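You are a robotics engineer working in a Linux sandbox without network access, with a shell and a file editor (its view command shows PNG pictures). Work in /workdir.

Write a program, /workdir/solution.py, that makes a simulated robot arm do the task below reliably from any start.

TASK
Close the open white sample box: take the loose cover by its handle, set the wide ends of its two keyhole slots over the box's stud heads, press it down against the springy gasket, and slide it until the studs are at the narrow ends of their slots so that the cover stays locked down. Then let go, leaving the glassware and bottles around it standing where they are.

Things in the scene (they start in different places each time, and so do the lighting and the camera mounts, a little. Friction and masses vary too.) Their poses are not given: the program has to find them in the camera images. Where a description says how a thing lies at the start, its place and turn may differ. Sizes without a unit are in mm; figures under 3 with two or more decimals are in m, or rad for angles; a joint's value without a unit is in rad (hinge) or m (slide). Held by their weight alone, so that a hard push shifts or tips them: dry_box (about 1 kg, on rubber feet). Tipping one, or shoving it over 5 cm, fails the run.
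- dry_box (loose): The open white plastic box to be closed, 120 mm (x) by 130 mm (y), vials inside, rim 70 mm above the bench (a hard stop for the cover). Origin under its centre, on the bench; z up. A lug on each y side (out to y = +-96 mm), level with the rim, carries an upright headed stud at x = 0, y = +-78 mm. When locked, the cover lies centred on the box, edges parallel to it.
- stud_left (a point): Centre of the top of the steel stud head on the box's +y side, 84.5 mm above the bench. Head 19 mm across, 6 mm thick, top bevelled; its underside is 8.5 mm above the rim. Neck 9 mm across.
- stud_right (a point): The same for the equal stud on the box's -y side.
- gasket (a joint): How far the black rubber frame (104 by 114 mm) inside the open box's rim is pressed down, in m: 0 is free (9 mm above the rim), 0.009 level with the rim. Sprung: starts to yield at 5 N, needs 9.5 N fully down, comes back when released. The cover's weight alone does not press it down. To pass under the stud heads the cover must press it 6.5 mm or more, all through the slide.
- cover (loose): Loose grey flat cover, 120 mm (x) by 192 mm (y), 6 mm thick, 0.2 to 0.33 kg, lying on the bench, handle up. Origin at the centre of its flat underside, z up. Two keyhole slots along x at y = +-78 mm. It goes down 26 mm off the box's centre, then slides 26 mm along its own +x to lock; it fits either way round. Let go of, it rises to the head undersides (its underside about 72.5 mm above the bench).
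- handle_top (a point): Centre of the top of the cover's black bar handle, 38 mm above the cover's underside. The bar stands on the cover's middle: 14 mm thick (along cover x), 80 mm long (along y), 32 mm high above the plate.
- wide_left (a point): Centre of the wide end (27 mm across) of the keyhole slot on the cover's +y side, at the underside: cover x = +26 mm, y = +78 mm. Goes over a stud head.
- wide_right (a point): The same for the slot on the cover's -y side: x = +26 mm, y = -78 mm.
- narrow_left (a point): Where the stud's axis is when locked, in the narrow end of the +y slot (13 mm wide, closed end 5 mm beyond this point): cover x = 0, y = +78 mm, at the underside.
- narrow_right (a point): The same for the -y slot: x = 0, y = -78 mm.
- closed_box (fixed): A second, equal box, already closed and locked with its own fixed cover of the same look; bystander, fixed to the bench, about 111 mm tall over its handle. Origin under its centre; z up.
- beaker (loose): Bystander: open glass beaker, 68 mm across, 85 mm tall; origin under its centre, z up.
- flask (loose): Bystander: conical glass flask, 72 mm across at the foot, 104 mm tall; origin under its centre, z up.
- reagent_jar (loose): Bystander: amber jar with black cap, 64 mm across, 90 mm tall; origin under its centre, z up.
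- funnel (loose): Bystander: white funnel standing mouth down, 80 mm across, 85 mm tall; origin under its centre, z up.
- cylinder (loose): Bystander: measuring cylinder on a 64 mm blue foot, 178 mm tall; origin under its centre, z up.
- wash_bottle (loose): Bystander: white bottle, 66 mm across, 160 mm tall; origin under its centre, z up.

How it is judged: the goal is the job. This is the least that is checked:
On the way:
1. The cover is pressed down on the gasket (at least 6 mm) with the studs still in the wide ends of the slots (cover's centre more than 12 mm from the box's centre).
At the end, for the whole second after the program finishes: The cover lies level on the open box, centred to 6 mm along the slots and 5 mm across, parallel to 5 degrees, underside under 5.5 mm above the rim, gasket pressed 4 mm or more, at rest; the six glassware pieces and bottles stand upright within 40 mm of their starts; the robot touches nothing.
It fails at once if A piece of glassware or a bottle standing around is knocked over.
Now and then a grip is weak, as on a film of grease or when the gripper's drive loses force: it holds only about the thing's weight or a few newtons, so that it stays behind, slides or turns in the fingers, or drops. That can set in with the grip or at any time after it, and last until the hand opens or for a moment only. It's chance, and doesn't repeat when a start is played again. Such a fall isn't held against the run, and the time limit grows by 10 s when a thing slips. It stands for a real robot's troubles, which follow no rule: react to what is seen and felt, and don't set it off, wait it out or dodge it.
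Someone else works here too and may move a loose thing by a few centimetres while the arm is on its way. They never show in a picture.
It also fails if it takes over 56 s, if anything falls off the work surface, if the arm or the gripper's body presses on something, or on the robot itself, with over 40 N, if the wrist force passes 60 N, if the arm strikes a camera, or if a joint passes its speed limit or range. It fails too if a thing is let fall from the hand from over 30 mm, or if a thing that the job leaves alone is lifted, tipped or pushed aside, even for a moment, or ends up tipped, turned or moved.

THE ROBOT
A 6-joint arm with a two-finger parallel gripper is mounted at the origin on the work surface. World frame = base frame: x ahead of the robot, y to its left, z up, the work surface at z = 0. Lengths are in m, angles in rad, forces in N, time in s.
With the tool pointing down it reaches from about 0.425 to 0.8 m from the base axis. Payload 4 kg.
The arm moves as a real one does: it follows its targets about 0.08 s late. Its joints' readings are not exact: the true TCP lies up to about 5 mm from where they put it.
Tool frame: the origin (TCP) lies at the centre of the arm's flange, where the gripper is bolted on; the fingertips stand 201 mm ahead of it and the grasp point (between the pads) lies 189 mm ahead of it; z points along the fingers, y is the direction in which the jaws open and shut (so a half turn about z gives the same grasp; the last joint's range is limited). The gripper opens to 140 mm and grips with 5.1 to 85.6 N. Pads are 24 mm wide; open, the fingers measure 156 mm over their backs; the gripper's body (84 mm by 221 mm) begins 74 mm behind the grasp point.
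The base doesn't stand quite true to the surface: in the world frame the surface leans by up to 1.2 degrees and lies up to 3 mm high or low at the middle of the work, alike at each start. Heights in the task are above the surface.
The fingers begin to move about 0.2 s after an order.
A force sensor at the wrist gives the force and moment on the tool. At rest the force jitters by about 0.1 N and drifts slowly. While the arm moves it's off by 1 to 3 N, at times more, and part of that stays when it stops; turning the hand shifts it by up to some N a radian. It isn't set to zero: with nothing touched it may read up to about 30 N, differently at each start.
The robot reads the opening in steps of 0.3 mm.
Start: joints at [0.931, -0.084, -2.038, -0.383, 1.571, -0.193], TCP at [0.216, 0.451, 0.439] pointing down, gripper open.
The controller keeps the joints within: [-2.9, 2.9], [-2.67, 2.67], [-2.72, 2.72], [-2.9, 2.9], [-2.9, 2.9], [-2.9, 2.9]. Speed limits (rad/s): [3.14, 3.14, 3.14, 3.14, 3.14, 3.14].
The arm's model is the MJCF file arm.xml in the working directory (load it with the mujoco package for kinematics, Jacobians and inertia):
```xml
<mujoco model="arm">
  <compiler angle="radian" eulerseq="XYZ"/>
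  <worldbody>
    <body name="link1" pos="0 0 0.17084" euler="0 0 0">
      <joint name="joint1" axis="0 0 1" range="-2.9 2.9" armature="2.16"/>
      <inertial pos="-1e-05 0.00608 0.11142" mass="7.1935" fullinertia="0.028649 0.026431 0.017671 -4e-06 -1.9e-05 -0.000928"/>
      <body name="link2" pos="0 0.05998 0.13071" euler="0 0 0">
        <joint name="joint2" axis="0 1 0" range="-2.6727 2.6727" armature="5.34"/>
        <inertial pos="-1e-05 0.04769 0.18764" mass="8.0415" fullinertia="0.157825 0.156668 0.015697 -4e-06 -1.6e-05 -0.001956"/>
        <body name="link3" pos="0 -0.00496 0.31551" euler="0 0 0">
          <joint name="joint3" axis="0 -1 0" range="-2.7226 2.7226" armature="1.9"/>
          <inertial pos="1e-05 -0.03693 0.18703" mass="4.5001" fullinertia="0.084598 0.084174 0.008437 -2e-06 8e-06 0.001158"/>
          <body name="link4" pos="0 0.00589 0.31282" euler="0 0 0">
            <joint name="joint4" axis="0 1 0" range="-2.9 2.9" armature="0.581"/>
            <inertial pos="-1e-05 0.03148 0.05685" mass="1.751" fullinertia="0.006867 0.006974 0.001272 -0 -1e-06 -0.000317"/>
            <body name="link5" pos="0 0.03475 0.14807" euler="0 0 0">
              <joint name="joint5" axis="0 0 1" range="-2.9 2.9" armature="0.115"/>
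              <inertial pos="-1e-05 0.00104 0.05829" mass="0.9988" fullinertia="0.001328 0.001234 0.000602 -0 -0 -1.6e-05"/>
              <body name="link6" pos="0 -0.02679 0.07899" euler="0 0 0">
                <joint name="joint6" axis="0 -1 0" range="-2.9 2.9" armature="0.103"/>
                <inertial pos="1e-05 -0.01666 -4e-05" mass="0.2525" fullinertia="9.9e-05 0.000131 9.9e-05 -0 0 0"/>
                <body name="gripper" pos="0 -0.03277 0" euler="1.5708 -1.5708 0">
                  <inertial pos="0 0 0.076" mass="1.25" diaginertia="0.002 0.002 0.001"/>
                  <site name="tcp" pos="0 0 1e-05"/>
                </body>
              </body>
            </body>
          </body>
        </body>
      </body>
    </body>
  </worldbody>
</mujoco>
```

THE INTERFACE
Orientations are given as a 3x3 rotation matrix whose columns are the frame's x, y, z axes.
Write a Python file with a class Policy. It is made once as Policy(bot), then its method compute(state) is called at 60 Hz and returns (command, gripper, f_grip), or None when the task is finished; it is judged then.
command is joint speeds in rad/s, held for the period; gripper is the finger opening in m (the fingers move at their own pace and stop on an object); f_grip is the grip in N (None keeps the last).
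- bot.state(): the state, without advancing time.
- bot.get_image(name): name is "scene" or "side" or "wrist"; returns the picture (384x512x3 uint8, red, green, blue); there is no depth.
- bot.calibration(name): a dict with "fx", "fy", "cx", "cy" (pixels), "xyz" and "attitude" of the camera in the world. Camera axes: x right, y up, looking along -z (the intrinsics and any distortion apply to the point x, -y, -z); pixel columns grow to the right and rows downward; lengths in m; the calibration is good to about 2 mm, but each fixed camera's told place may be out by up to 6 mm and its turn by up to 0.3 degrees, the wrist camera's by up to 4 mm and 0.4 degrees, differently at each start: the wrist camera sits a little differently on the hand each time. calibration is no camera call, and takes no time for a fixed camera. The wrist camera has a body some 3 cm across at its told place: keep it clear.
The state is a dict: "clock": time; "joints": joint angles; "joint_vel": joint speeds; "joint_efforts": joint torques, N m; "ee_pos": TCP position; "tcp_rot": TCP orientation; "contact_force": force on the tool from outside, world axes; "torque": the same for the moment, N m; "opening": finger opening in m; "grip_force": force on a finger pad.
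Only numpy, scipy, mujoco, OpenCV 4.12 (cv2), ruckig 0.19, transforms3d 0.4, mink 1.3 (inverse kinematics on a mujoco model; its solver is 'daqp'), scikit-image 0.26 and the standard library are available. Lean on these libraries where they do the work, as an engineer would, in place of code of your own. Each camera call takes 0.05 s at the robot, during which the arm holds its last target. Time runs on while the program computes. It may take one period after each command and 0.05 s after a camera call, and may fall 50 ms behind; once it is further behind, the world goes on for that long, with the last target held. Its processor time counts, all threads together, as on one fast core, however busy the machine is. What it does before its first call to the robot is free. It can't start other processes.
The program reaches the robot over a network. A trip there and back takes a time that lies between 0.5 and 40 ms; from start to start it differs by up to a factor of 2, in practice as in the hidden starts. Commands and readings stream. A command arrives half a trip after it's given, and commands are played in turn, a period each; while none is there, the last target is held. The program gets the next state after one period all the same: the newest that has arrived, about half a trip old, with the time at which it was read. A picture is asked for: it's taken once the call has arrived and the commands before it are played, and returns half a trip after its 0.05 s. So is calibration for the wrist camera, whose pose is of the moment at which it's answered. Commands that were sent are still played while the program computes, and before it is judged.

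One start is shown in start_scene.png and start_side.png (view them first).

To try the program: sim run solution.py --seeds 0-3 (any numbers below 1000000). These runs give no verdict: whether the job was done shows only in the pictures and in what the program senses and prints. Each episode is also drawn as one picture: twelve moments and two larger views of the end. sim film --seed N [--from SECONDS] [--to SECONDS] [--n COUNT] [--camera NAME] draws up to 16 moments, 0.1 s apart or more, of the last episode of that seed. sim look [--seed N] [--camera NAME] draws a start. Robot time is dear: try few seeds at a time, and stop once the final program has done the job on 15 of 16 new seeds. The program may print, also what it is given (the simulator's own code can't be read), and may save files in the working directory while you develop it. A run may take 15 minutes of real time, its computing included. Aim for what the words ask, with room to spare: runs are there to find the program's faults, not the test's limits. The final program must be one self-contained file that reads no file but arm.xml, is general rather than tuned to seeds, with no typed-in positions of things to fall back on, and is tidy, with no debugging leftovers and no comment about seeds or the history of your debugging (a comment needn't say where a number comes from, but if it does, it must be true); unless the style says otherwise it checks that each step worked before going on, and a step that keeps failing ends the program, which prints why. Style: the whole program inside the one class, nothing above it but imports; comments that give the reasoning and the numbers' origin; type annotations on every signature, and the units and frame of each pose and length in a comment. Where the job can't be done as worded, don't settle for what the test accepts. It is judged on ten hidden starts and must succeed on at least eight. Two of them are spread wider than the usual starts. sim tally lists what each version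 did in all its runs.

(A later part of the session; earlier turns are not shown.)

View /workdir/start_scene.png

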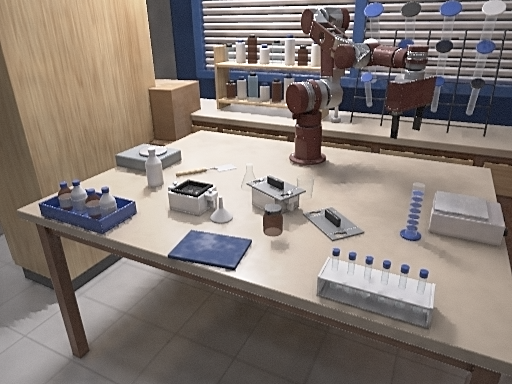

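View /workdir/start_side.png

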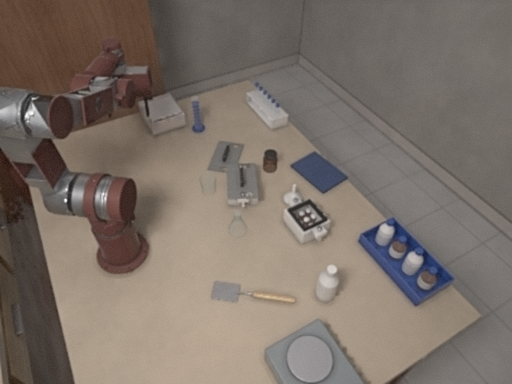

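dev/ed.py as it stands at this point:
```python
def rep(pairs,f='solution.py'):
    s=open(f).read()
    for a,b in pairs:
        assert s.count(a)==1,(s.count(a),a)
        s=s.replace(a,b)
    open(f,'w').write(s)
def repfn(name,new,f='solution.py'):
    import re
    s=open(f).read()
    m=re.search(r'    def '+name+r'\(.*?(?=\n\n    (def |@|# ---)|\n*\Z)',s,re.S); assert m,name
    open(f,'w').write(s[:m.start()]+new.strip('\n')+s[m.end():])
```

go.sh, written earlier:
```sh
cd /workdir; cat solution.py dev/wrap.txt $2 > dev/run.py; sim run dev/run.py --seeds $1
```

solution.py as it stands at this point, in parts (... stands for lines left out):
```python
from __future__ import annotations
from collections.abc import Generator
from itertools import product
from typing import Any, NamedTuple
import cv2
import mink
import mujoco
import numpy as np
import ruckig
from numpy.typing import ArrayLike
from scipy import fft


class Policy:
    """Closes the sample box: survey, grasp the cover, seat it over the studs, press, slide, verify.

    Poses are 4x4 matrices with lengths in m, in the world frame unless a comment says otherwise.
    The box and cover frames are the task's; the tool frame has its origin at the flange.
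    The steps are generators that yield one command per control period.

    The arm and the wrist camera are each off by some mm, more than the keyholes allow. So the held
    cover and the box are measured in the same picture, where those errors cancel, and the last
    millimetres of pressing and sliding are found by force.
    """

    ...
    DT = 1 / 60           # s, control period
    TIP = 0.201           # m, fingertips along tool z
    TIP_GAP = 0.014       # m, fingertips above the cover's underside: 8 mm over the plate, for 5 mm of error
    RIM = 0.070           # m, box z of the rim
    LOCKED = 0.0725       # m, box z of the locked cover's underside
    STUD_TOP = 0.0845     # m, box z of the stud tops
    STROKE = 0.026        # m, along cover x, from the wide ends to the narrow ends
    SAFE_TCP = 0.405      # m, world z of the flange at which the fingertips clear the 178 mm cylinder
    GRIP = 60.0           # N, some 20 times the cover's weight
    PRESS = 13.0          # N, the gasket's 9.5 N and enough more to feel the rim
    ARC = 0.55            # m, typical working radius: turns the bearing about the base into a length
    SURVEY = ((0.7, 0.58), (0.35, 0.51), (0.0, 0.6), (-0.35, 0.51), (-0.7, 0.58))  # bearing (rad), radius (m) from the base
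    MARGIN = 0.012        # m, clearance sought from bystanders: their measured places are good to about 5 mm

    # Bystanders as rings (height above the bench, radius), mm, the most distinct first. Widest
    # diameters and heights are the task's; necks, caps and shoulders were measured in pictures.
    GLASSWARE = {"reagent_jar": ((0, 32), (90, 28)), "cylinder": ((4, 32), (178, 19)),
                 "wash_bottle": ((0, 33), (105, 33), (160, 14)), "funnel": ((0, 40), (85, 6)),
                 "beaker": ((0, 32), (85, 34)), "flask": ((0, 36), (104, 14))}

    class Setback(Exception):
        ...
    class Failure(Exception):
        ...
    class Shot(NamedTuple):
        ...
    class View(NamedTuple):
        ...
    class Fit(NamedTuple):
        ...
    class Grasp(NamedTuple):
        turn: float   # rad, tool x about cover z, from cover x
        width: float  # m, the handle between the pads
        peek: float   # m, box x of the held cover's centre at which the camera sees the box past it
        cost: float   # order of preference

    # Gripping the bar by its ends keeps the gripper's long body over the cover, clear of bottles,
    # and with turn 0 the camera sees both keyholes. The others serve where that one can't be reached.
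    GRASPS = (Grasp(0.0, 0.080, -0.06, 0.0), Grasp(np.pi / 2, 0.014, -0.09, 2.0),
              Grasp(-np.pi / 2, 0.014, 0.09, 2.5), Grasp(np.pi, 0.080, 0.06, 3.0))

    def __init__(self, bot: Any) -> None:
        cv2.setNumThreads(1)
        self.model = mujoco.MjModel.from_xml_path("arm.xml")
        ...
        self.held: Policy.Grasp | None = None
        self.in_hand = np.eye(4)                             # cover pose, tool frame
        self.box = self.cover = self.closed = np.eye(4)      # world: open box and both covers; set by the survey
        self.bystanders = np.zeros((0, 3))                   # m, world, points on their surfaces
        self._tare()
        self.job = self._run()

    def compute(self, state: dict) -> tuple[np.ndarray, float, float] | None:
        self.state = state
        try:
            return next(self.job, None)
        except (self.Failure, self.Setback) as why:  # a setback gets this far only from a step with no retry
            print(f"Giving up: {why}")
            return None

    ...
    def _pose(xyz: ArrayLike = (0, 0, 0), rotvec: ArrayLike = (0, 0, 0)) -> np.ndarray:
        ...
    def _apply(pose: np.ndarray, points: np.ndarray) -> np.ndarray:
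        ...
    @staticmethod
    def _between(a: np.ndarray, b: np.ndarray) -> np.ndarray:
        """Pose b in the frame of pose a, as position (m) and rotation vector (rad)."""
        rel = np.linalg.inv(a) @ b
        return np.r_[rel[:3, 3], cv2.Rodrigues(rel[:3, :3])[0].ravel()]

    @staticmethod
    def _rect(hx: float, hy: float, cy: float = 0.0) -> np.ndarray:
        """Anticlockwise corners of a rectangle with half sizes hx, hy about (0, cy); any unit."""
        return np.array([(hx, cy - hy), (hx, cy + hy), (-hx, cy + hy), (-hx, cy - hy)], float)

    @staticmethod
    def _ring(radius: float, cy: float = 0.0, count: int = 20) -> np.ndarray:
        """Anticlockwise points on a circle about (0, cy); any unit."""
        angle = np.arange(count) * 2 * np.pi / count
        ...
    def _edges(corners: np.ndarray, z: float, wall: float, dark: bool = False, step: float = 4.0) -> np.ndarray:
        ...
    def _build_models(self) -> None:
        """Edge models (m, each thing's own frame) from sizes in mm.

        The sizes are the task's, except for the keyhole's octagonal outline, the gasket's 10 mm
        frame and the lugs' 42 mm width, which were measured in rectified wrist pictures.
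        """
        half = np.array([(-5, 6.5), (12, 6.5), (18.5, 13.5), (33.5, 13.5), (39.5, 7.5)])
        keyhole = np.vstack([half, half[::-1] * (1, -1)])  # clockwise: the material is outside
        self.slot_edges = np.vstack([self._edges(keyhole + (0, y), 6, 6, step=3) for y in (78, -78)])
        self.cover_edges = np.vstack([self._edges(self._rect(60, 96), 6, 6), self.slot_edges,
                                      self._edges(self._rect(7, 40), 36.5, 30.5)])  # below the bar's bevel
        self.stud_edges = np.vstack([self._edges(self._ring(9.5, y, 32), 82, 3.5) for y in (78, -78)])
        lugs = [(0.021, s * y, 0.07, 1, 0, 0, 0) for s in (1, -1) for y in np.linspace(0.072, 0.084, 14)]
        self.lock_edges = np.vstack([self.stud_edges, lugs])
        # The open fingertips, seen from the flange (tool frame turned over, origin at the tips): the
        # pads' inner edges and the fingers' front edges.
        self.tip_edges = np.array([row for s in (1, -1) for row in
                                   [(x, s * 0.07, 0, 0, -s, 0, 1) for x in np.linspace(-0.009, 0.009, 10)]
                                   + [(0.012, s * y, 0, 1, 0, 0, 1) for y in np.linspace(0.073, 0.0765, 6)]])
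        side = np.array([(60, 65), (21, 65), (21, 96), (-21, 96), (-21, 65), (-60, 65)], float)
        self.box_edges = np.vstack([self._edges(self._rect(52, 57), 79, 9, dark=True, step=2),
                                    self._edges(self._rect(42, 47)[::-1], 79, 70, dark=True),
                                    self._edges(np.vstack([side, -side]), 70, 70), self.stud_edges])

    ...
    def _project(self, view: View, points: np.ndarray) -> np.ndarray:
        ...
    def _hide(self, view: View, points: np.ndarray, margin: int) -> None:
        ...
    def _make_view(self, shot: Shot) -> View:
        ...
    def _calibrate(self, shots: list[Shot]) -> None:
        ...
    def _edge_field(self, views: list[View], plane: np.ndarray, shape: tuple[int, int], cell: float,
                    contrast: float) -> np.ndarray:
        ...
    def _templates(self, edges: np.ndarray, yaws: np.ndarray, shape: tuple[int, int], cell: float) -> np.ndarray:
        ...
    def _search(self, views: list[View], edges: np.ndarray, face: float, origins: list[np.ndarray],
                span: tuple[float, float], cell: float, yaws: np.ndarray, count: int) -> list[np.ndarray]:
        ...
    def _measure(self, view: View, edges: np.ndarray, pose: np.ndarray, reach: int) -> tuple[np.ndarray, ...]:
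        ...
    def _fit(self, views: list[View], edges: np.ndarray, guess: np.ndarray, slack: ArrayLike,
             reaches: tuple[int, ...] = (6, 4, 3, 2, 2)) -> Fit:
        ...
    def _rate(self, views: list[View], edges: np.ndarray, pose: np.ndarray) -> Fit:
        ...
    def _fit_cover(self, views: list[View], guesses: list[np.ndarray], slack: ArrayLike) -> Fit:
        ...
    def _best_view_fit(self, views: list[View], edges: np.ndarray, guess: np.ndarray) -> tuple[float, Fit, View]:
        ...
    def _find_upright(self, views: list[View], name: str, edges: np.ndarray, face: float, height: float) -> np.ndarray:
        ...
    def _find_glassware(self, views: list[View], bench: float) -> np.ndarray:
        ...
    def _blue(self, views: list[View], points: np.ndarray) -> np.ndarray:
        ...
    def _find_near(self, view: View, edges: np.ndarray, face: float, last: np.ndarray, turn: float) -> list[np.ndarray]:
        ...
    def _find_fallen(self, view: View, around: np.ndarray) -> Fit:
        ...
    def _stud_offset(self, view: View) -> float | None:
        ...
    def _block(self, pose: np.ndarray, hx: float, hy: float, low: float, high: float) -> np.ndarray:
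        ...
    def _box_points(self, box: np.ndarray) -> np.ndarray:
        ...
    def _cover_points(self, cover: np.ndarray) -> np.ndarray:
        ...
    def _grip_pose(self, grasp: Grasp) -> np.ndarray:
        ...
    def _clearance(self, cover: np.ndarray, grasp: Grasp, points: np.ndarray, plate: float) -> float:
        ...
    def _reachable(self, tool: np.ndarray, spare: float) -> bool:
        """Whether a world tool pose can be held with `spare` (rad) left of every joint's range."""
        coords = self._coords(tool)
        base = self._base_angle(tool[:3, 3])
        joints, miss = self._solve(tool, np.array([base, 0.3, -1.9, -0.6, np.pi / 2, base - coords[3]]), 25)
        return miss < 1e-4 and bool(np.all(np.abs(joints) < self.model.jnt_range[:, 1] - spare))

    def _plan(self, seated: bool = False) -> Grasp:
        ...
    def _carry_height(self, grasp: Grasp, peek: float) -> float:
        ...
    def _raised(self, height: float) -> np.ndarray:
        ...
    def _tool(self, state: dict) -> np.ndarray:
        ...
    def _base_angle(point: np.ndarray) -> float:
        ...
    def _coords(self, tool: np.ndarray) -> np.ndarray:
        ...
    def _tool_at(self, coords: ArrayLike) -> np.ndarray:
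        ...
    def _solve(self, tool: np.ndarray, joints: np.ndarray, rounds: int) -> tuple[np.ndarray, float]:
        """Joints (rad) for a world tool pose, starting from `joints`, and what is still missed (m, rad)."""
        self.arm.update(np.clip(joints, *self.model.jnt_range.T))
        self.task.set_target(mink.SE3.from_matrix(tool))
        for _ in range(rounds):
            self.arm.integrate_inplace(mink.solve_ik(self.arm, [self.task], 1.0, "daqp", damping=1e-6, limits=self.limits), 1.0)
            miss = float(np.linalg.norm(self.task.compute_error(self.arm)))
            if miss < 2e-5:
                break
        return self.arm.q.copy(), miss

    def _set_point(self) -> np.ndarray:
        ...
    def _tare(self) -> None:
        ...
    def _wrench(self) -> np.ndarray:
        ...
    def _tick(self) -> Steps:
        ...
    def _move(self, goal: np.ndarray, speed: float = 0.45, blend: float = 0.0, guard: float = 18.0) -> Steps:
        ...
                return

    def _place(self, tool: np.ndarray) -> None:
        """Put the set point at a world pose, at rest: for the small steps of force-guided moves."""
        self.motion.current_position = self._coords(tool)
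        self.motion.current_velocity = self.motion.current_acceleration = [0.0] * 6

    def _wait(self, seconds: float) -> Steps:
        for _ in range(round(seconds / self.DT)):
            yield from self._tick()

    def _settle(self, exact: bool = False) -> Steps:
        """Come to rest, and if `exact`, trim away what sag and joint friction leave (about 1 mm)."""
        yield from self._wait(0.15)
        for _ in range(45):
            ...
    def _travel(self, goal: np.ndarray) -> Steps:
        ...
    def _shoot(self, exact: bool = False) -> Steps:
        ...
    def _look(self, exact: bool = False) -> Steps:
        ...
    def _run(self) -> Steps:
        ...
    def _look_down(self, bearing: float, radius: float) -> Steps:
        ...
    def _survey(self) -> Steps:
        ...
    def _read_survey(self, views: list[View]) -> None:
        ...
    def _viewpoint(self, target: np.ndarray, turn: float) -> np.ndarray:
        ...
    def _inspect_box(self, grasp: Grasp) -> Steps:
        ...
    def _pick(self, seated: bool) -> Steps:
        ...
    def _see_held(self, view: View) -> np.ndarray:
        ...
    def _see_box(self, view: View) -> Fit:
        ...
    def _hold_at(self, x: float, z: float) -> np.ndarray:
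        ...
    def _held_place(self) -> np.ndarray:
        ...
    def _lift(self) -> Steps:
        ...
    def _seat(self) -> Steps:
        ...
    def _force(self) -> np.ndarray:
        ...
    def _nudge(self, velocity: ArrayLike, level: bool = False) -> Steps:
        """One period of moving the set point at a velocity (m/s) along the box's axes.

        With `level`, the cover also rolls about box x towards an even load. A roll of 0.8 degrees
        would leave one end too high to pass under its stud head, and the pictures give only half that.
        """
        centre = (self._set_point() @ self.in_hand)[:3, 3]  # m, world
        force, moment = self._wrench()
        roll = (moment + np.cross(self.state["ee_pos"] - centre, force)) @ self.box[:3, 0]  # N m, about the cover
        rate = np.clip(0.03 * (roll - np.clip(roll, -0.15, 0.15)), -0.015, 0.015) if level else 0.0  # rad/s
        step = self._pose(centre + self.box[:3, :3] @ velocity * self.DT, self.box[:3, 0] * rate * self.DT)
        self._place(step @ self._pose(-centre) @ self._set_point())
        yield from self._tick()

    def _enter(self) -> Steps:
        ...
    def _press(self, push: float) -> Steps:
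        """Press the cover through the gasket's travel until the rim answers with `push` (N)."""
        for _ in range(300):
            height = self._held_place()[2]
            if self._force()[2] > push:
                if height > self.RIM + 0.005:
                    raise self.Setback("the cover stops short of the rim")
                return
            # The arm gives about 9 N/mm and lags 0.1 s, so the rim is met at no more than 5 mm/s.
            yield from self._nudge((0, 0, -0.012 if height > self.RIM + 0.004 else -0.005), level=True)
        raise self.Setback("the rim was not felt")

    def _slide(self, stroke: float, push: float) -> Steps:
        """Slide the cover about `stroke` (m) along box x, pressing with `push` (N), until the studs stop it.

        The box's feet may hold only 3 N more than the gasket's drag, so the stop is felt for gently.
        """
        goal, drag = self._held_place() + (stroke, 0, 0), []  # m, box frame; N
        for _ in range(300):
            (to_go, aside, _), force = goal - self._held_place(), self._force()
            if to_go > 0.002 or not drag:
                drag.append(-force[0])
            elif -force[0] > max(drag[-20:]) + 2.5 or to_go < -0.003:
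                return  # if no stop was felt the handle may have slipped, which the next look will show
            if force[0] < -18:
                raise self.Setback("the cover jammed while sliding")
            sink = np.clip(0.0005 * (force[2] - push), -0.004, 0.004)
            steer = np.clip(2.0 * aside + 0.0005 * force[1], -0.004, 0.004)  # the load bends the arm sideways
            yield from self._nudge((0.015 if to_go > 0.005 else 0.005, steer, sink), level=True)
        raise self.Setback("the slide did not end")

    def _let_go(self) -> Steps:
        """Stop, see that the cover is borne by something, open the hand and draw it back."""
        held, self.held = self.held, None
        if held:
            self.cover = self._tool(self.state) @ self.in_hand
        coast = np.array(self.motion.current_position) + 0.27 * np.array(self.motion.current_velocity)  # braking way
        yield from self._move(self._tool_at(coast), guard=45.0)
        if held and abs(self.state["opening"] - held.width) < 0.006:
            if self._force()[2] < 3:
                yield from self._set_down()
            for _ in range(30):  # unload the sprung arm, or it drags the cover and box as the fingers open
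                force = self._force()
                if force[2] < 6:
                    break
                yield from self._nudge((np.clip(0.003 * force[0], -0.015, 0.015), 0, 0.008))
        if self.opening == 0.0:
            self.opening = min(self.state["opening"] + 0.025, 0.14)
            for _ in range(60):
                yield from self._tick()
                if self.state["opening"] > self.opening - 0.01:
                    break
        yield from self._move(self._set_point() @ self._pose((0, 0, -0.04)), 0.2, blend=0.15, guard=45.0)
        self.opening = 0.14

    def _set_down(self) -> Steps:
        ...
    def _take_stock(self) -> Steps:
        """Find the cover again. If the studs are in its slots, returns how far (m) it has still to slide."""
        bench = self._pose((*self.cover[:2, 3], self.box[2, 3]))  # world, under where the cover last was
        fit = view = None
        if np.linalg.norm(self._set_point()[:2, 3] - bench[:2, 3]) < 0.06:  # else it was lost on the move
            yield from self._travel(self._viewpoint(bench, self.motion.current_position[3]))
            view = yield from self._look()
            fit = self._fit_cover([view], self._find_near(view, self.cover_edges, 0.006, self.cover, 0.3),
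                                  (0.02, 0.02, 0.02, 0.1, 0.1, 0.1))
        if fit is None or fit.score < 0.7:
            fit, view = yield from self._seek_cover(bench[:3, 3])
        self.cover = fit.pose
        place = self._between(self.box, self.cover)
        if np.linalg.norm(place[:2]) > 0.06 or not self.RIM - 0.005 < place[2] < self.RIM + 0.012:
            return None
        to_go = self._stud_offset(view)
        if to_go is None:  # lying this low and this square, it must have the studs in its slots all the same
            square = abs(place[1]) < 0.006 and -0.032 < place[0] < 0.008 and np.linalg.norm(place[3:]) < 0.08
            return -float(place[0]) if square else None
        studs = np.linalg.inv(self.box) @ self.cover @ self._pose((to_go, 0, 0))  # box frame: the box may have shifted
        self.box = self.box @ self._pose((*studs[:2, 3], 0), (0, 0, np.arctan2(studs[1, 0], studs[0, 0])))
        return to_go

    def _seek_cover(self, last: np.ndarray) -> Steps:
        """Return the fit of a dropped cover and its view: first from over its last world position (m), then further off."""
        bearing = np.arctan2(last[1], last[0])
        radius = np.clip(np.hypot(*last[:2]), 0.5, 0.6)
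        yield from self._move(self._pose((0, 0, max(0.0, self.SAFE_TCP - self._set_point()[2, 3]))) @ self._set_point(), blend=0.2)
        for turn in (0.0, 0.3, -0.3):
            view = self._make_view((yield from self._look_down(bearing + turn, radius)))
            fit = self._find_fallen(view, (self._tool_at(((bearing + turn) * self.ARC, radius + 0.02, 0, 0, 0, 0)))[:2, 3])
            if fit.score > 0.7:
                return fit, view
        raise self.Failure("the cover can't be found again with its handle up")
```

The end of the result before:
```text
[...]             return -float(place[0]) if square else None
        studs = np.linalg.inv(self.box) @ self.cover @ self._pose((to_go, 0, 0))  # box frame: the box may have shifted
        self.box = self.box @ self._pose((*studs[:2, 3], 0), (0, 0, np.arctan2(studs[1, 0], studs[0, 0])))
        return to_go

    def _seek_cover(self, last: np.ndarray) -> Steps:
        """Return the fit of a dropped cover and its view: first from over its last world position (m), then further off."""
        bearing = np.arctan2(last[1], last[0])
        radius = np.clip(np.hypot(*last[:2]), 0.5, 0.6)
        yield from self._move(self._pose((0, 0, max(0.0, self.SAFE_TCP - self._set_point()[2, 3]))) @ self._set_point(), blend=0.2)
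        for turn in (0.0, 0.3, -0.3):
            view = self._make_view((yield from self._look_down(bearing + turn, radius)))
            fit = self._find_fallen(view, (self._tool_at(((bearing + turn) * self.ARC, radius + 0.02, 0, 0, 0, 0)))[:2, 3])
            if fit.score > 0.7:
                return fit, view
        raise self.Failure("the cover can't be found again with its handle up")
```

```bash
cd /workdir; python - <<'E'
import sys;sys.path.insert(0,'dev')
from ed import *
rep([("""        for _ in range(300):
            (to_go, aside""","""        # A hand that seems to be below the rim has slid down the handle, and may well lose some way sideways too.
        overrun = 0.009 if goal[2] < self.RIM - 0.003 else 0.003  # m, box x
        for _ in range(360):
            (to_go, aside"""),("to_go < -0.003:","to_go < -overrun:"),
("""        if held and abs(self.state["opening"] - held.width) < 0.006:
            if self._force()[2] < 3:
                yield from self._set_down()
            for _ in range(30):  # unload the sprung arm, or it drags the cover and box as the fingers open
                force = self._force()
                if force[2] < 6:
                    break
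                yield from self._nudge((np.clip(0.003 * force[0], -0.015, 0.015), 0, 0.008))
""","""        if held and abs(self.state["opening"] - held.width) < 0.006 and self._force()[2] < 3:
            yield from self._set_down()
        for _ in range(30):  # unload the sprung arm, or it drags the cover and box as the fingers open
            force = self._force()
            if force[2] < 6:
                break
            yield from self._nudge((np.clip(0.003 * force[0], -0.015, 0.015), 0, 0.008))
"""),
("""        coast = np.array(self.motion.current_position) + 0.27 * np.array(self.motion.current_velocity)  # braking way
""","""        # Braking from the carrying speed takes about 0.55 s, at half that speed on average.
        coast = np.array(self.motion.current_position) + 0.27 * np.array(self.motion.current_velocity)
"""),
("""    def _rect(hx: float, hy: float, cy: float = 0.0) -> np.ndarray:
        \"\"\"Anticlockwise corners of a rectangle with half sizes hx, hy about (0, cy); any unit.\"\"\"
        return np.array([(hx, cy - hy), (hx, cy + hy), (-hx, cy + hy), (-hx, cy - hy)], float)""","""    def _rect(hx: float, hy: float) -> np.ndarray:
        \"\"\"Anticlockwise corners of a rectangle with half sizes hx, hy about the origin; any unit.\"\"\"
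        return np.array([(hx, -hy), (hx, hy), (-hx, hy), (-hx, -hy)], float)"""),
("""and the pictures give only half that.
        \"\"\"""","""and the pictures can be 0.7 degrees out.
        \"\"\""""),
("where that one can't be reached.","where it is blocked or out of range."),
("        coords = self._coords(tool)\n        base = self._base_angle(tool[:3, 3])\n","        coords = self._coords(tool)\n        if coords[1] > 0.82:  # m from the base axis: beyond this the elbow is nearly straight\n            return False\n        base = self._base_angle(tool[:3, 3])\n"),
("""    The box and cover frames are the task's; the tool frame has its origin at the flange.
""","""    The box and cover frames are the task's; the tool frame has its origin at the flange. An offset
    written `frame @ _pose(...)` is in that frame, and `_pose(...) @ frame` is in the world's.
    Numbers without a stated unit are in m, rad, s and N. A fit's `slack` is x, y, z (m) and three
    turns (rad) in the fitted thing's own frame. Right fits mostly score 0.8 or more, wrong ones under 0.6.
"""),
("    SURVEY = ((0.7, 0.58), (0.35, 0.51), (0.0, 0.6), (-0.35, 0.51), (-0.7, 0.58))  # bearing (rad), radius (m) from the base\n",""),
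("    # Bystanders as rings","    # The survey's viewpoints as bearing (rad) and radius (m) from the base; the views overlap by half or more.\n    SURVEY = ((0.7, 0.58), (0.35, 0.51), (0.0, 0.6), (-0.35, 0.51), (-0.7, 0.58))\n\n    # Bystanders as rings"),
("        # The open fingertips, seen from the flange (tool frame turned over, origin at the tips): the\n","        # The open fingertips, seen from the flange (m, tool frame turned over, origin at the tips): the\n"),
("        lugs = [(0.021","        # The parts of the lugs' +x edges that show through the wide ends of a locked cover (m, box frame).\n        lugs = [(0.021"),
("            self.arm.integrate_inplace(mink.solve_ik(self.arm, [self.task], 1.0, \"daqp\", damping=1e-6, limits=self.limits), 1.0)\n","            step = mink.solve_ik(self.arm, [self.task], 1.0, \"daqp\", damping=1e-6, limits=self.limits)\n            self.arm.integrate_inplace(step, 1.0)\n"),
("    def _wait(self, seconds: float) -> Steps:\n","    def _wait(self, seconds: float) -> Steps:\n        \"\"\"Hold the set point.\"\"\"\n"),
("""    def compute(self, state: dict) -> tuple[np.ndarray, float, float] | None:
""","""    def compute(self, state: dict) -> tuple[np.ndarray, float, float] | None:
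        \"\"\"Joint speeds (rad/s), finger opening (m) and grip (N) for this period; None at the end.\"\"\"
"""),
])
repfn('_seek_cover','''
    def _seek_cover(self, last: np.ndarray) -> Steps:
        """Return a dropped cover's fit and view, looking from over its last world position (m), then to the sides."""
        radius = np.clip(np.hypot(*last[:2]), 0.5, 0.6)  # m from the base: what the arm reaches at survey height
        rise = max(0.0, self.SAFE_TCP - self._set_point()[2, 3])  # m, world z
        yield from self._move(self._pose((0, 0, rise)) @ self._set_point(), blend=0.2)
        for bearing in np.arctan2(last[1], last[0]) + np.array([0.0, 0.3, -0.3]):
            view = self._make_view((yield from self._look_down(bearing, radius)))
            fit = self._find_fallen(view, radius * np.array([np.cos(bearing), np.sin(bearing)]))
            if fit.score > 0.7:
                return fit, view
        raise self.Failure("the cover can't be found again with its handle up")
''')
E
cat > dev/f4.txt <<'E'

_W=Policy
class Policy(_W):
    GRASPS=(_W.GRASPS[2],_W.GRASPS[1]._replace(cost=9.))
E
cat > dev/f5.txt <<'E'

_W=Policy
class Policy(_W):
    done=0
    def compute(s,st):
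        r=super().compute(st)
        if r and s.phase=='_seat' and not s.done and np.linalg.norm(s._held_place()[:2]-(-.06,0))<.004: s.done=st['clock']; s.say('INJECT drop',s._held_place()*1e3)
        if r and s.done and st['clock']<s.done+.12: r=(r[0],.1,r[2])
        return r
E
sh dev/go.sh 17 dev/f4.txt; sh dev/go.sh 18-19 dev/f5.txt; awk 'length>120{print FILENAME": "FNR": "length}' solution.py; sed -n 245,540p solution.py
```

```text
seed 17: ran (30.28 s, 1.18 s of it while the program computed)
  peaks (forces smoothed over 0.04 s; joint_speed as a share of its limit): {'wrist_N': 16.5, 'joint_speed': 0.61}
  printed:
    [7.1] cal [ 2.2 -1.7 -3.2] 291
    [7.1] plan -1.57 box [465.3 218.1  -4.1] yaw -6.5 n [0.79, -0.08] cover [ 567.9 -213.8  -10.8] yaw -43.4 n [0.05, -0.03]
    [11.1] plan -1.57 box [463.9 217.8  -6.7] yaw -6.5 n [1.41, 0.7] cover [ 567.9 -213.8  -10.8] yaw -43.4 n [0.05, -0.03]
    [16.5] held [-0.4  0.8  0.6] [-0.1 -0.1 -0.1] dz 0.8 sc 0.96
    [16.5] height 0.14
    [19.4] held [-0.3  0.9  0.7] [-0.2 -0.4 -0.1] dz 0.1 sc 0.93
    [19.4] seebox [ 0.1 -0.1 -0.1] [-0.   0.   0.1] 0.86 176
    [21.3] held [-0.4  0.9  0.8] [-0.2 -0.5 -0.1] dz 0.1 sc 0.93
    [21.3] seebox [ 0.4  0.3 -0.2] [ 0.   0.  -0.3] 1.00 71
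    [28.9] stud 0.00016806358934140508 cover in box [ 0.4 -0.6 73. ] [0.7 0.1 0.1]
    28.9 s: locked, the studs are seen 0.2 mm from the narrow ends
    [28.9] tag 165422
seed 17 drawn, picture: /workdir/pics/film_27_17.png
1 run
seed 18: ran (31.42 s, 1.43 s of it while the program computed)
  peaks (forces smoothed over 0.04 s; joint_speed as a share of its limit): {'wrist_N': 22.67, 'joint_speed': 0.93}; upsets: ['cover was moved 35 mm at 14.3 s']
  printed:
    [7.1] cal [-2.4 -0.6 -3.4] 309
    [7.1] plan 0.0 box [500.8 223.2  -7.4] yaw 160.1 n [0.5, 0.27] cover [ 435.1 -404.6   -6.8] yaw -143.0 n [0.53, 0.54]
    [11.4] plan 0.0 box [501.8 222.2  -7.4] yaw 160.4 n [0.75, 0.11] cover [ 435.1 -404.6   -6.8] yaw -143.0 n [0.53, 0.54]
    [16.1] plan 0.0 box [501.8 222.2  -7.4] yaw 160.4 n [0.75, 0.11] cover [ 468.1 -388.9   -4. ] yaw -143.4 n [-2.32, -0.11]
    [19.4] held [-0.   0.3  0.4] [0.1 0.3 0. ] dz 0.4 sc 0.88
    [19.4] height 0.14
    [23.6] INJECT drop [-61.5   2.4 138.9]
    23.9 s: the handle slipped out of the fingers
    [28.1] fallen [656.3 172.6  19.4] yaw -20.1 n [28.86, -9.59] 0.87 270
    [28.1] plan 0.0 box [501.8 222.2  -7.4] yaw -19.6 n [0.75, 0.11] cover [656.3 172.6  19.4] yaw -20.1 n [28.86, -9.59]
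    29.5 s: the hand met something on its way
    Giving up: the hand met something on its way
    [30.1] tag 165346
seed 19: ran (62.44 s, 2.35 s of it while the program computed)
  peaks (forces smoothed over 0.04 s; joint_speed as a share of its limit): {'wrist_N': 13.78, 'joint_speed': 0.61}
  printed:
    [7.1] cal [-0.7 -3.2 -0.8] 298
    [7.1] plan 0.0 box [541.5 115.2  -6.2] yaw 159.4 n [0.34, 0.51] cover [ 517.4 -265.7  -11.5] yaw 3.5 n [0.79, -0.27]
    [11.4] plan 0.0 box [539.8 113.8  -7. ] yaw 159.3 n [1.08, 0.47] cover [ 517.4 -265.7  -11.5] yaw 3.5 n [0.79, -0.27]
    [17.2] held [  0.3  -0.4 -12.5] [ 0.   0.1 -0.3] dz -12.5 sc 0.92
    17.2 s: the cover did not rise with the hand
    [19.8] plan 0.0 box [539.8 113.8  -7. ] yaw 159.3 n [1.08, 0.47] cover [ 513.9 -266.5   -7.3] yaw 3.2 n [1.07, -0.1]
    [23.4] held [-0.1  0.1  0.8] [0.1 0.4 0.1] dz 0.9 sc 0.96
    [23.4] height 0.125
    [26.2] INJECT drop [-58.9   3.6 123.8]
    26.5 s: the handle slipped out of the fingers
    [30.9] fallen [597.4  91.8  78.5] yaw 162.9 n [8.35, -14.5] 0.91 266
    [30.9] plan 1.57 box [539.8 113.8  -7. ] yaw 159.3 n [1.08, 0.47] cover [597.4  91.8  78.5] yaw 162.9 n [8.35, -14.5]
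    [36.1] held [-0.1 -0.1  0.1] [-0.   0.4 -0.2] dz -0.2 sc 0.93
    [36.1] height 0.125
    [37.7] held [ 0.  -0.2  0.2] [-0.   0.5 -0.2] dz 0.2 sc 0.93
    [37.7] seebox [-1.1  0.   0.1] [-0. -0. -0.] 0.84 180
    [39.2] held [ 0.  -0.1  0.1] [-0.1  0.6 -0.2] dz -0.1 sc 0.99
    [39.2] seebox [-0.1 -0.   0.4] [ 0. -0. -0.] 1.00 76
    [49.0] stud 0.009726285262001866 cover in box [-8.1 -1.6 72.1] [ 0.1  0.3 -0.1]
    [49.0] plan 0.0 box [539.8 115.5  -6.9] yaw 159.2 n [1.08, 0.46] cover [550.3 112.6  65. ] yaw 159.2 n [0.84, 0.67]
    [52.2] tag 166992
    [53.3] tag 166992
    [54.4] tag 166992
    [55.5] tag 166992
    [56.6] tag 166992
    [57.8] tag 166992
    [58.9] tag 166992
    [60.0] tag 166992
    [61.0] stud 0.0004762107478731292 cover in box [ 0.3 -0.  71.9] [-0.1  0.3 -0.1]
    61.0 s: locked, the studs are seen 0.5 mm from the narrow ends
    [61.0] tag 166992
seed 18 drawn, picture: /workdir/pics/film_29_18.png
seed 19 drawn, picture: /workdir/pics/film_29_19.png
2 run
solution.py: 376: 121
solution.py: 435: 121
solution.py: 447: 121
solution.py: 532: 123
solution.py: 702: 123
solution.py: 707: 121
solution.py: 802: 121
    def _edge_field(self, views: list[View], plane: np.ndarray, shape: tuple[int, int], cell: float,
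                    contrast: float) -> np.ndarray:
        """Edges of the views redrawn on a plane (world pose of the grid's middle; cell in m).

        Each cell holds exp(2i * edge direction), fading out below the given contrast per cell.
        Things that lie in the plane coincide in all views, and others smear.
        """
        total, seen = np.zeros(shape, np.complex64), np.zeros(shape, np.float32)
        grid = np.array([[cell, 0, -cell * (shape[1] // 2)], [0, cell, -cell * (shape[0] // 2)], [0, 0, 0], [0, 0, 1]])
        for view in views:
            warp = view.projection @ plane @ grid
            flat = cv2.warpPerspective(view.image, warp, shape[::-1], flags=cv2.WARP_INVERSE_MAP | cv2.INTER_LINEAR)
            free = cv2.erode(cv2.warpPerspective(view.free, warp, shape[::-1], flags=cv2.WARP_INVERSE_MAP), None)
            gx, gy = (cv2.Sobel(flat, -1, dx, 1 - dx, scale=1 / 8) for dx in (1, 0))
            xx, yy, xy = (cv2.transform(a * b, np.ones((1, 2))) for a, b in ((gx, gx), (gy, gy), (gx, gy)))
            total += (xx - yy + 2j * xy) * (free / (xx + yy + contrast ** 2))
            seen += free
        return total / np.maximum(seen, 1)

    def _templates(self, edges: np.ndarray, yaws: np.ndarray, shape: tuple[int, int], cell: float) -> np.ndarray:
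        """Spectra of a flat edge model turned by each yaw (rad), for correlation with an edge field."""
        stack = np.zeros((len(yaws), *shape), np.complex64)
        for image, turn in zip(stack, np.exp(1j * yaws)):
            spot = (edges[:, 0] + 1j * edges[:, 1]) * turn / cell
            normal = (edges[:, 3] + 1j * edges[:, 4]) * turn
            np.add.at(image, (np.round(spot.imag).astype(int), np.round(spot.real).astype(int)), normal ** 2)
        return np.conj(fft.fft2(stack / len(edges)))

    def _search(self, views: list[View], edges: np.ndarray, face: float, origins: list[np.ndarray],
                span: tuple[float, float], cell: float, yaws: np.ndarray, count: int) -> list[np.ndarray]:
        """The best few world poses of a model, by matching its face at height `face` (m, own frame).

        The model is slid within a patch (span: x and y size, m) of the xy plane of each world pose
        in `origins`, and turned in it by each yaw (rad).
        """
        shape = tuple(fft.next_fast_len(round(size / cell)) for size in span[::-1])
        templates = self._templates(edges[np.isclose(edges[:, 2], face)], yaws, shape, cell)
        found = []
        for origin in origins:
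            field = self._edge_field(views, origin @ self._pose((0, 0, face)), shape, cell, 0.06)
            scores = fft.ifft2(templates * fft.fft2(field), overwrite_x=True).real
            best = scores.max(axis=0)
            for _ in range(count):
                row, col = np.unravel_index(best.argmax(), shape)
                place = (cell * (col - shape[1] // 2), cell * (row - shape[0] // 2), 0)
                found.append((best[row, col], origin @ self._pose(place, (0, 0, yaws[scores[:, row, col].argmax()]))))
                cv2.circle(best, (int(col), int(row)), round(0.015 / cell), -1, -1)
        return [pose for _, pose in sorted(found, key=lambda item: -item[0])[:count]]

    def _measure(self, view: View, edges: np.ndarray, pose: np.ndarray, reach: int) -> tuple[np.ndarray, ...]:
        """Seek each visible model edge within `reach` pixels of where the world pose puts it.

        Returns the offsets (pixels), their derivatives by a small move of the model in its own
        frame (m, rad), and weights, which are 0 where no edge was found.
        """
        sight = self._apply(np.linalg.inv(pose), view.eye) - edges[:, :3]
        facing = np.sum(sight[:, :2] * edges[:, 3:5], axis=1) / sight[:, 2]
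        # Where the wall below an edge shows, the light decides whether its top or its foot stands
        # out, so anywhere on a low wall counts as a match. Edges above tall walls are left out.
        walled, tall = facing > 0, edges[:, 5] > 0.02
        local = edges[:, :3] - np.outer(walled * edges[:, 5] / 2, (0, 0, 1))
        world = self._apply(pose, local)
        pixel = self._project(view, world)
        col, row = np.clip(np.round(pixel), 0, np.array(view.free.shape[::-1]) - 1).astype(int).T
        keep = (view.free[row, col] > 0) & ~(walled & tall)
        if not keep.any():
            return np.zeros(0), np.zeros((0, 6)), np.zeros(0)
        edges, local, world, pixel, walled = edges[keep], local[keep], world[keep], pixel[keep], walled[keep]
        # Pixels per metre along the model's axes, and from those the edge's normal in the picture.
        slope = np.stack([self._project(view, world + 1e-4 * axis) - pixel for axis in pose[:3, :3].T], axis=2) / 1e-4
        along = slope[:, :, 1] * edges[:, 3:4] - slope[:, :, 0] * edges[:, 4:5]
        normal = np.c_[-along[:, 1], along[:, 0]] / np.linalg.norm(along, axis=1, keepdims=True)
        steps = np.arange(-reach - 1, reach + 1.01, 0.5)
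        line = (pixel[:, None] + steps[:, None] * normal[:, None]).astype(np.float32)
        profile = cv2.remap(view.image, line, None, cv2.INTER_CUBIC, borderMode=cv2.BORDER_REPLICATE)
        change, steps = profile[:, 2:] - profile[:, :-2], steps[1:-1]
        strength = np.linalg.norm(change, axis=2)
        strength[(edges[:, 6:] > 0) & (change[:, :, 0] < 0)] = 0
        before, here, after = strength[:, :-2], strength[:, 1:-1], strength[:, 2:]
        merit = here * (here >= before) * (here > after) * np.exp(-0.5 * (steps[1:-1] / reach) ** 2)
        pick = np.arange(len(merit)), merit.argmax(axis=1)
        bend = np.maximum(2 * here[pick] - before[pick] - after[pick], 1e-9)
        offset = steps[1:-1][pick[1]] + np.clip(0.25 * (after[pick] - before[pick]) / bend, -0.5, 0.5)
        pull = np.einsum("ni,nij->nj", normal, slope)
        play = walled * np.abs(pull[:, 2]) * edges[:, 5] / 2  # pixels, half the wall's width
        weight = (merit[pick] > 0.04) / (1 + 4 * play ** 2)  # the bench's grain stays under 0.04
        return offset - np.clip(offset, -play, play), np.c_[pull, np.cross(local, pull)], weight

    def _fit(self, views: list[View], edges: np.ndarray, guess: np.ndarray, slack: ArrayLike,
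             reaches: tuple[int, ...] = (6, 4, 3, 2, 2)) -> Fit:
        """Refine a world pose by robust least squares on the edges.

        `slack` is how far the guess may be off along and about the model's own axes (m, rad).
        """
        pose, prior = guess, 1 / np.asarray(slack, float) ** 2
        for reach in reaches:
            offset, jacobian, weight = map(np.concatenate, zip(*(self._measure(v, edges, pose, reach) for v in views)))
            back, step = self._between(pose, guess), np.zeros(6)
            for scale in (0.5 * reach, 0.3 * reach, 0.2 * reach):
                weighted = jacobian.T * (weight / (1 + ((offset - jacobian @ step) / scale) ** 2))
                step = np.linalg.solve(weighted @ jacobian + np.diag(prior), weighted @ offset + prior * back)
            pose = pose @ self._pose(step[:3], step[3:])
        return self._rate(views, edges, pose)

    def _rate(self, views: list[View], edges: np.ndarray, pose: np.ndarray) -> Fit:
        """How well a model at a world pose agrees with the pictures."""
        offset, _, weight = map(np.concatenate, zip(*(self._measure(view, edges, pose, 3) for view in views)))
        hits = np.sum((weight > 0) & (np.abs(offset) < 1.0))
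        return self.Fit(pose, hits / max(len(offset), 20), len(offset))

    def _fit_cover(self, views: list[View], guesses: list[np.ndarray], slack: ArrayLike) -> Fit:
        """Best cover pose (world) near any guess. Only the keyholes tell which way round it lies."""
        best = max((self._fit(views, self.cover_edges, guess, slack) for guess in guesses), key=lambda fit: fit.score)
        ways = (best.pose, best.pose @ self._pose(rotvec=(0, 0, np.pi)))
        pose = max(ways, key=lambda way: self._rate(views, self.slot_edges, way).score)
        return self._fit(views, self.cover_edges, pose, slack, (3, 2, 2))

    def _best_view_fit(self, views: list[View], edges: np.ndarray, guess: np.ndarray) -> tuple[float, Fit, View]:
        """Fit a thing that stands on the bench in the one view that shows it best.

        The merit counts edges found, so that a sliver of something else can't win by its score.
        """
        slack = (0.02, 0.02, 0.01, 0.015, 0.015, 0.1)  # m, rad: the bench may lean and lie off z = 0
        near = sorted(views, key=lambda view: np.linalg.norm(view.tool[:2, 3] - guess[:2, 3]))[:2]
        fits = [(self._fit([view], edges, guess, slack), view) for view in near]
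        return max(((fit.score * fit.count / len(edges), fit, view) for fit, view in fits), key=lambda item: item[0])

    def _find_upright(self, views: list[View], name: str, edges: np.ndarray, face: float, height: float) -> np.ndarray:
        """World pose of a box or cover anywhere in reach; its origin is `height` (m) above the bench."""
        guesses = self._search(views, edges, face, [self._pose((0.58, 0, height))], (0.72, 1.44), 0.003,
                               np.radians(np.arange(0, 180, 5)), 4)
        merit, fit, view = max((self._best_view_fit(views, edges, guess) for guess in guesses), key=lambda item: item[0])
        if merit < 0.4:
            raise self.Failure(f"the {name} was not found in the survey")
        if edges is self.cover_edges:
            fit = self._fit_cover([view], [fit.pose], (0.01, 0.01, 0.005, 0.01, 0.01, 0.05))
        return fit.pose

    def _find_glassware(self, views: list[View], bench: float) -> np.ndarray:
        """Surface points (m, world) of the six round bystanders, on a bench at world z = `bench` (m).

        Each is where its rings, at their own heights, all show as circles. It is then masked out,
        which leaves the faint glass to be found last with little to compete.
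        """
        cell, shape, middle = 0.0025, (540, 270), np.array([0.58, 0.0])  # m, cells, m in the world: all of the reach
        clouds = []
        for name, rings in self.GLASSWARE.items():
            score = np.ones(shape)
            for z, radius in rings:
                field = self._edge_field(views, self._pose((*middle, bench + z / 1e3)), shape, cell, 0.02)
                circle = self._templates(self._edges(self._ring(radius, count=48), z, 0), np.zeros(1), shape, cell)[0]
                match = cv2.GaussianBlur(fft.ifft2(circle * fft.fft2(field)).real, (0, 0), 1)
                # Small circles match by chance more easily, so they count for less.
                score *= (np.maximum(match, 0) + 0.05) ** (radius / 32)
            rows, cols = np.unravel_index(np.argsort(-score, axis=None)[:300], shape)
            spots = np.c_[middle + cell * np.c_[cols - shape[1] // 2, rows - shape[0] // 2], np.full(len(rows), bench)]
            if name == "cylinder":  # round shadows can pass for its foot, but they aren't blue
                spots = spots[np.argsort(~self._blue(views, spots), kind="stable")]
            heights, radii = np.array(rings).T
            levels = np.linspace(heights[0], heights[-1], 12)
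            cloud = spots[0] + np.vstack([np.c_[self._ring(np.interp(z, heights, radii), count=12), np.full(12, z)]
                                          for z in levels]) / 1e3
            for view in views:
                self._hide(view, cloud, 4)
            clouds.append(cloud)
        return np.vstack(clouds)

    def _blue(self, views: list[View], points: np.ndarray) -> np.ndarray:
        """Whether each world point (m) looks blue in some view."""
        colours = [cv2.remap(view.image, self._project(view, points)[None].astype(np.float32), None,
                             cv2.INTER_NEAREST)[0] for view in views]
        return np.any([colour[:, 1] < -0.5 for colour in colours], axis=0)

    def _find_near(self, view: View, edges: np.ndarray, face: float, last: np.ndarray, turn: float) -> list[np.ndarray]:
        """World poses to try for a thing that may have been slid along the bench and turned by up to `turn` (rad)."""
        return [last] + self._search([view], edges, face, [last], (0.38, 0.38), 0.002, np.arange(-turn, turn, 0.06), 3)

    def _find_fallen(self, view: View, around: np.ndarray) -> Fit:
        """The cover within 0.2 m of a world x, y (m): on the bench, on a box, or leaning on something."""
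        self._hide(view, self._cover_points(self.closed), 0)
        flat = [((0, 0, 0), z) for z in (0.0, 0.04, 0.082, 0.115)]  # lean (rad, world) and height over the bench (m)
        leaning = [((lean * np.cos(a), lean * np.sin(a), 0), z) for lean in (0.3, 0.6)
                   for a in np.arange(8) * np.pi / 4 for z in (-0.02, 0.04, 0.1)]
        slack, best = (0.03, 0.03, 0.05, 0.3, 0.3, 0.2), self.Fit(self.cover, 0.0, 0)
        for planes in (flat, leaning):  # lying flat is likelier, and quicker to try
            origins = [self._pose((*around, self.box[2, 3] + z), rotvec) for rotvec, z in planes]
            for guess in self._search([view], self.cover_edges, 0.006, origins, (0.56, 0.56), 0.004,
                                      np.radians(np.arange(0, 180, 7.5)), 10):
                fit = self._fit([view], self.cover_edges, guess, slack, (6, 5, 4, 3))
                fit = self._fit_cover([view], [fit.pose], slack)
                if fit.count > 0.5 * len(self.cover_edges) and fit.score ** 2 * fit.count > best.score ** 2 * best.count:
                    best = fit
            if best.score > 0.85:
                break
        return best

    def _stud_offset(self, view: View) -> float | None:
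        """Cover x (m) at which the stud heads show in the slots, or None if they don't.

        Steel on grey is faint. Over the last 15 mm the lugs' edges show through the wide ends, and help.
        """
        fits = [self._fit([view], self.lock_edges if x < 0.015 else self.stud_edges,
                          self.cover @ self._pose((x, 0, -self.LOCKED)), (0.003, 0.002, 0.001, 1e-3, 1e-3, 0.02), (3, 2))
                for x in np.arange(0, 0.031, 0.002)]
        best = max(fits, key=lambda fit: fit.score)
        return float(self._between(self.cover, best.pose)[0]) if best.score > 0.5 else None

    # ------------------------------------------------------------------ planning

    def _block(self, pose: np.ndarray, hx: float, hy: float, low: float, high: float) -> np.ndarray:
        """World points (m) on the upright sides of a block: half sizes and heights in mm, in the pose's frame."""
        outline = self._edges(self._rect(hx, hy), 0, 0, step=12)[:, :2]
        levels = np.linspace(low, high, 2 + int((high - low) / 25)) / 1e3
        return self._apply(pose, np.vstack([np.c_[outline, np.full(len(outline), z)] for z in levels]))

    def _box_points(self, box: np.ndarray) -> np.ndarray:
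        """World points (m) on the body and lugs of a box at a world pose."""
        return np.vstack([self._block(box, 60, 65, 0, 79), self._block(box, 21, 96, 50, 80)])

    def _cover_points(self, cover: np.ndarray) -> np.ndarray:
        """World points (m) on the plate and handle of a cover at a world pose."""
        return np.vstack([self._block(cover, 60, 96, 0, 6), self._block(cover, 7, 40, 6, 38)])

    def _grip_pose(self, grasp: Grasp) -> np.ndarray:
        """Tool pose in the cover's frame."""
        return self._pose((0, 0, self.TIP_GAP + self.TIP), (0, 0, grasp.turn)) @ self._pose(rotvec=(np.pi, 0, 0))

    def _clearance(self, cover: np.ndarray, grasp: Grasp, points: np.ndarray, plate: float) -> float:
        """Least distance (m) from world points to the hand on a cover at a world pose.

        The cover counts too, as a slab that reaches `plate` (m) down from its top face, unless that is 0.
        """
        tool = cover @ self._grip_pose(grasp)
        # Blocks as world pose, centre and half sizes (m, in that pose's frame): body, then fingers.
        blocks = [(tool, (0, 0, 0.05), (0.042, 0.1105, 0.065)),
                  (tool, (0, 0, 0.158), (0.014, grasp.width / 2 + 0.024, 0.043))]
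        if plate:
            blocks.append((cover, (0, 0, 0.006 - plate / 2), (0.06, 0.096, plate / 2)))
        return min(float((np.abs(self._apply(np.linalg.inv(pose), points) - centre) - half).max(axis=1).min())
                   for pose, centre, half in blocks)

    def _reachable(self, tool: np.ndarray, spare: float) -> bool:
        """Whether a world tool pose can be held with `spare` (rad) left of every joint's range."""
        coords = self._coords(tool)
        if coords[1] > 0.82:  # m from the base axis: beyond this the elbow is nearly straight
            return False
        base = self._base_angle(tool[:3, 3])
        joints, miss = self._solve(tool, np.array([base, 0.3, -1.9, -0.6, np.pi / 2, base - coords[3]]), 25)
        return miss < 1e-4 and bool(np.all(np.abs(joints) < self.model.jnt_range[:, 1] - spare))

    def _plan(self, seated: bool = False) -> Grasp:
        """Choose the grasp, and the way round that the cover goes on (by turning the box's frame).

        Clearance comes first, then the preferred grasp, then the least turning with the cover in hand.
        """
        options = []
        around = self.bystanders if seated else np.vstack([self.bystanders, self._box_points(self.box)])
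        for grasp, way in product([self.held] if self.held else self.GRASPS, (0.0,) if seated else (0.0, np.pi)):
            box = self.box @ self._pose(rotvec=(0, 0, way))
            stops = [box @ self._pose((x, 0, self.RIM)) for x in (-self.STROKE, 0)]
            covers = stops + [self.cover] * (not self.held) + [box @ self._pose((grasp.peek, 0, 0.11))] * (not seated)
            tools = [cover @ self._grip_pose(grasp) for cover in covers]
            if not all(self._reachable(tool, 0.03 if self.held else 0.07) for tool in tools):
                continue
            room = min(self._clearance(self.cover, grasp, around, 0.0),
                       *(self._clearance(stop, grasp, self.bystanders, 0.006) for stop in stops))
            turning = abs(self._coords(self.cover @ self._grip_pose(grasp))[3] - self._coords(tools[0])[3])
            cramped = max(0.0, 0.425 - min(np.hypot(*tool[:2, 3]) for tool in tools))  # m inside the stated reach
            cost = grasp.cost + 0.3 * turning + 600 * max(0.0, self.MARGIN - room) + 100 * cramped
            options.append((cost, room, grasp, box))
        if not options:
            raise self.Failure("no grasp of the handle is within reach")
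        _, room, grasp, self.box = min(options, key=lambda option: option[0])
        if room < -0.01:
            raise self.Failure("every grasp of the handle would hit something")
        return grasp

    def _carry_height(self, grasp: Grasp, peek: float) -> float:
        """Lowest box z (m) at which the cover clears everything on its way to box x = `peek` (m) and the studs.

        The lower it is carried, the less harm a fall can do; 14 mm are allowed for it to sag or swing.
        """
        grip = self._grip_pose(grasp)
        for height in (0.11, 0.125, 0.14, 0.165, 0.19):
            covers = [self._raised(height)] + [self.box @ self._pose((x, 0, height)) for x in (peek, -self.STROKE)]
            start, middle, end = (self._coords(cover @ grip) for cover in covers)
            path = np.vstack([np.linspace(start, middle, 30), np.linspace(middle, end, 4)])
            if all(self._clearance(self._tool_at(coords) @ np.linalg.inv(grip), grasp, self.bystanders, 0.02) > self.MARGIN
                   for coords in path):
                return height
        return 0.21  # above the tallest thing

    def _raised(self, height: float) -> np.ndarray:
        """World pose of the cover, level and straight above where it is, at box z = `height` (m) or more."""
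        spot = np.linalg.inv(self.box) @ self.cover  # box frame
        lowest = spot[2, 3] + 0.1 * np.hypot(*spot[:2, 2])  # m: levelling must not push its high end down
```

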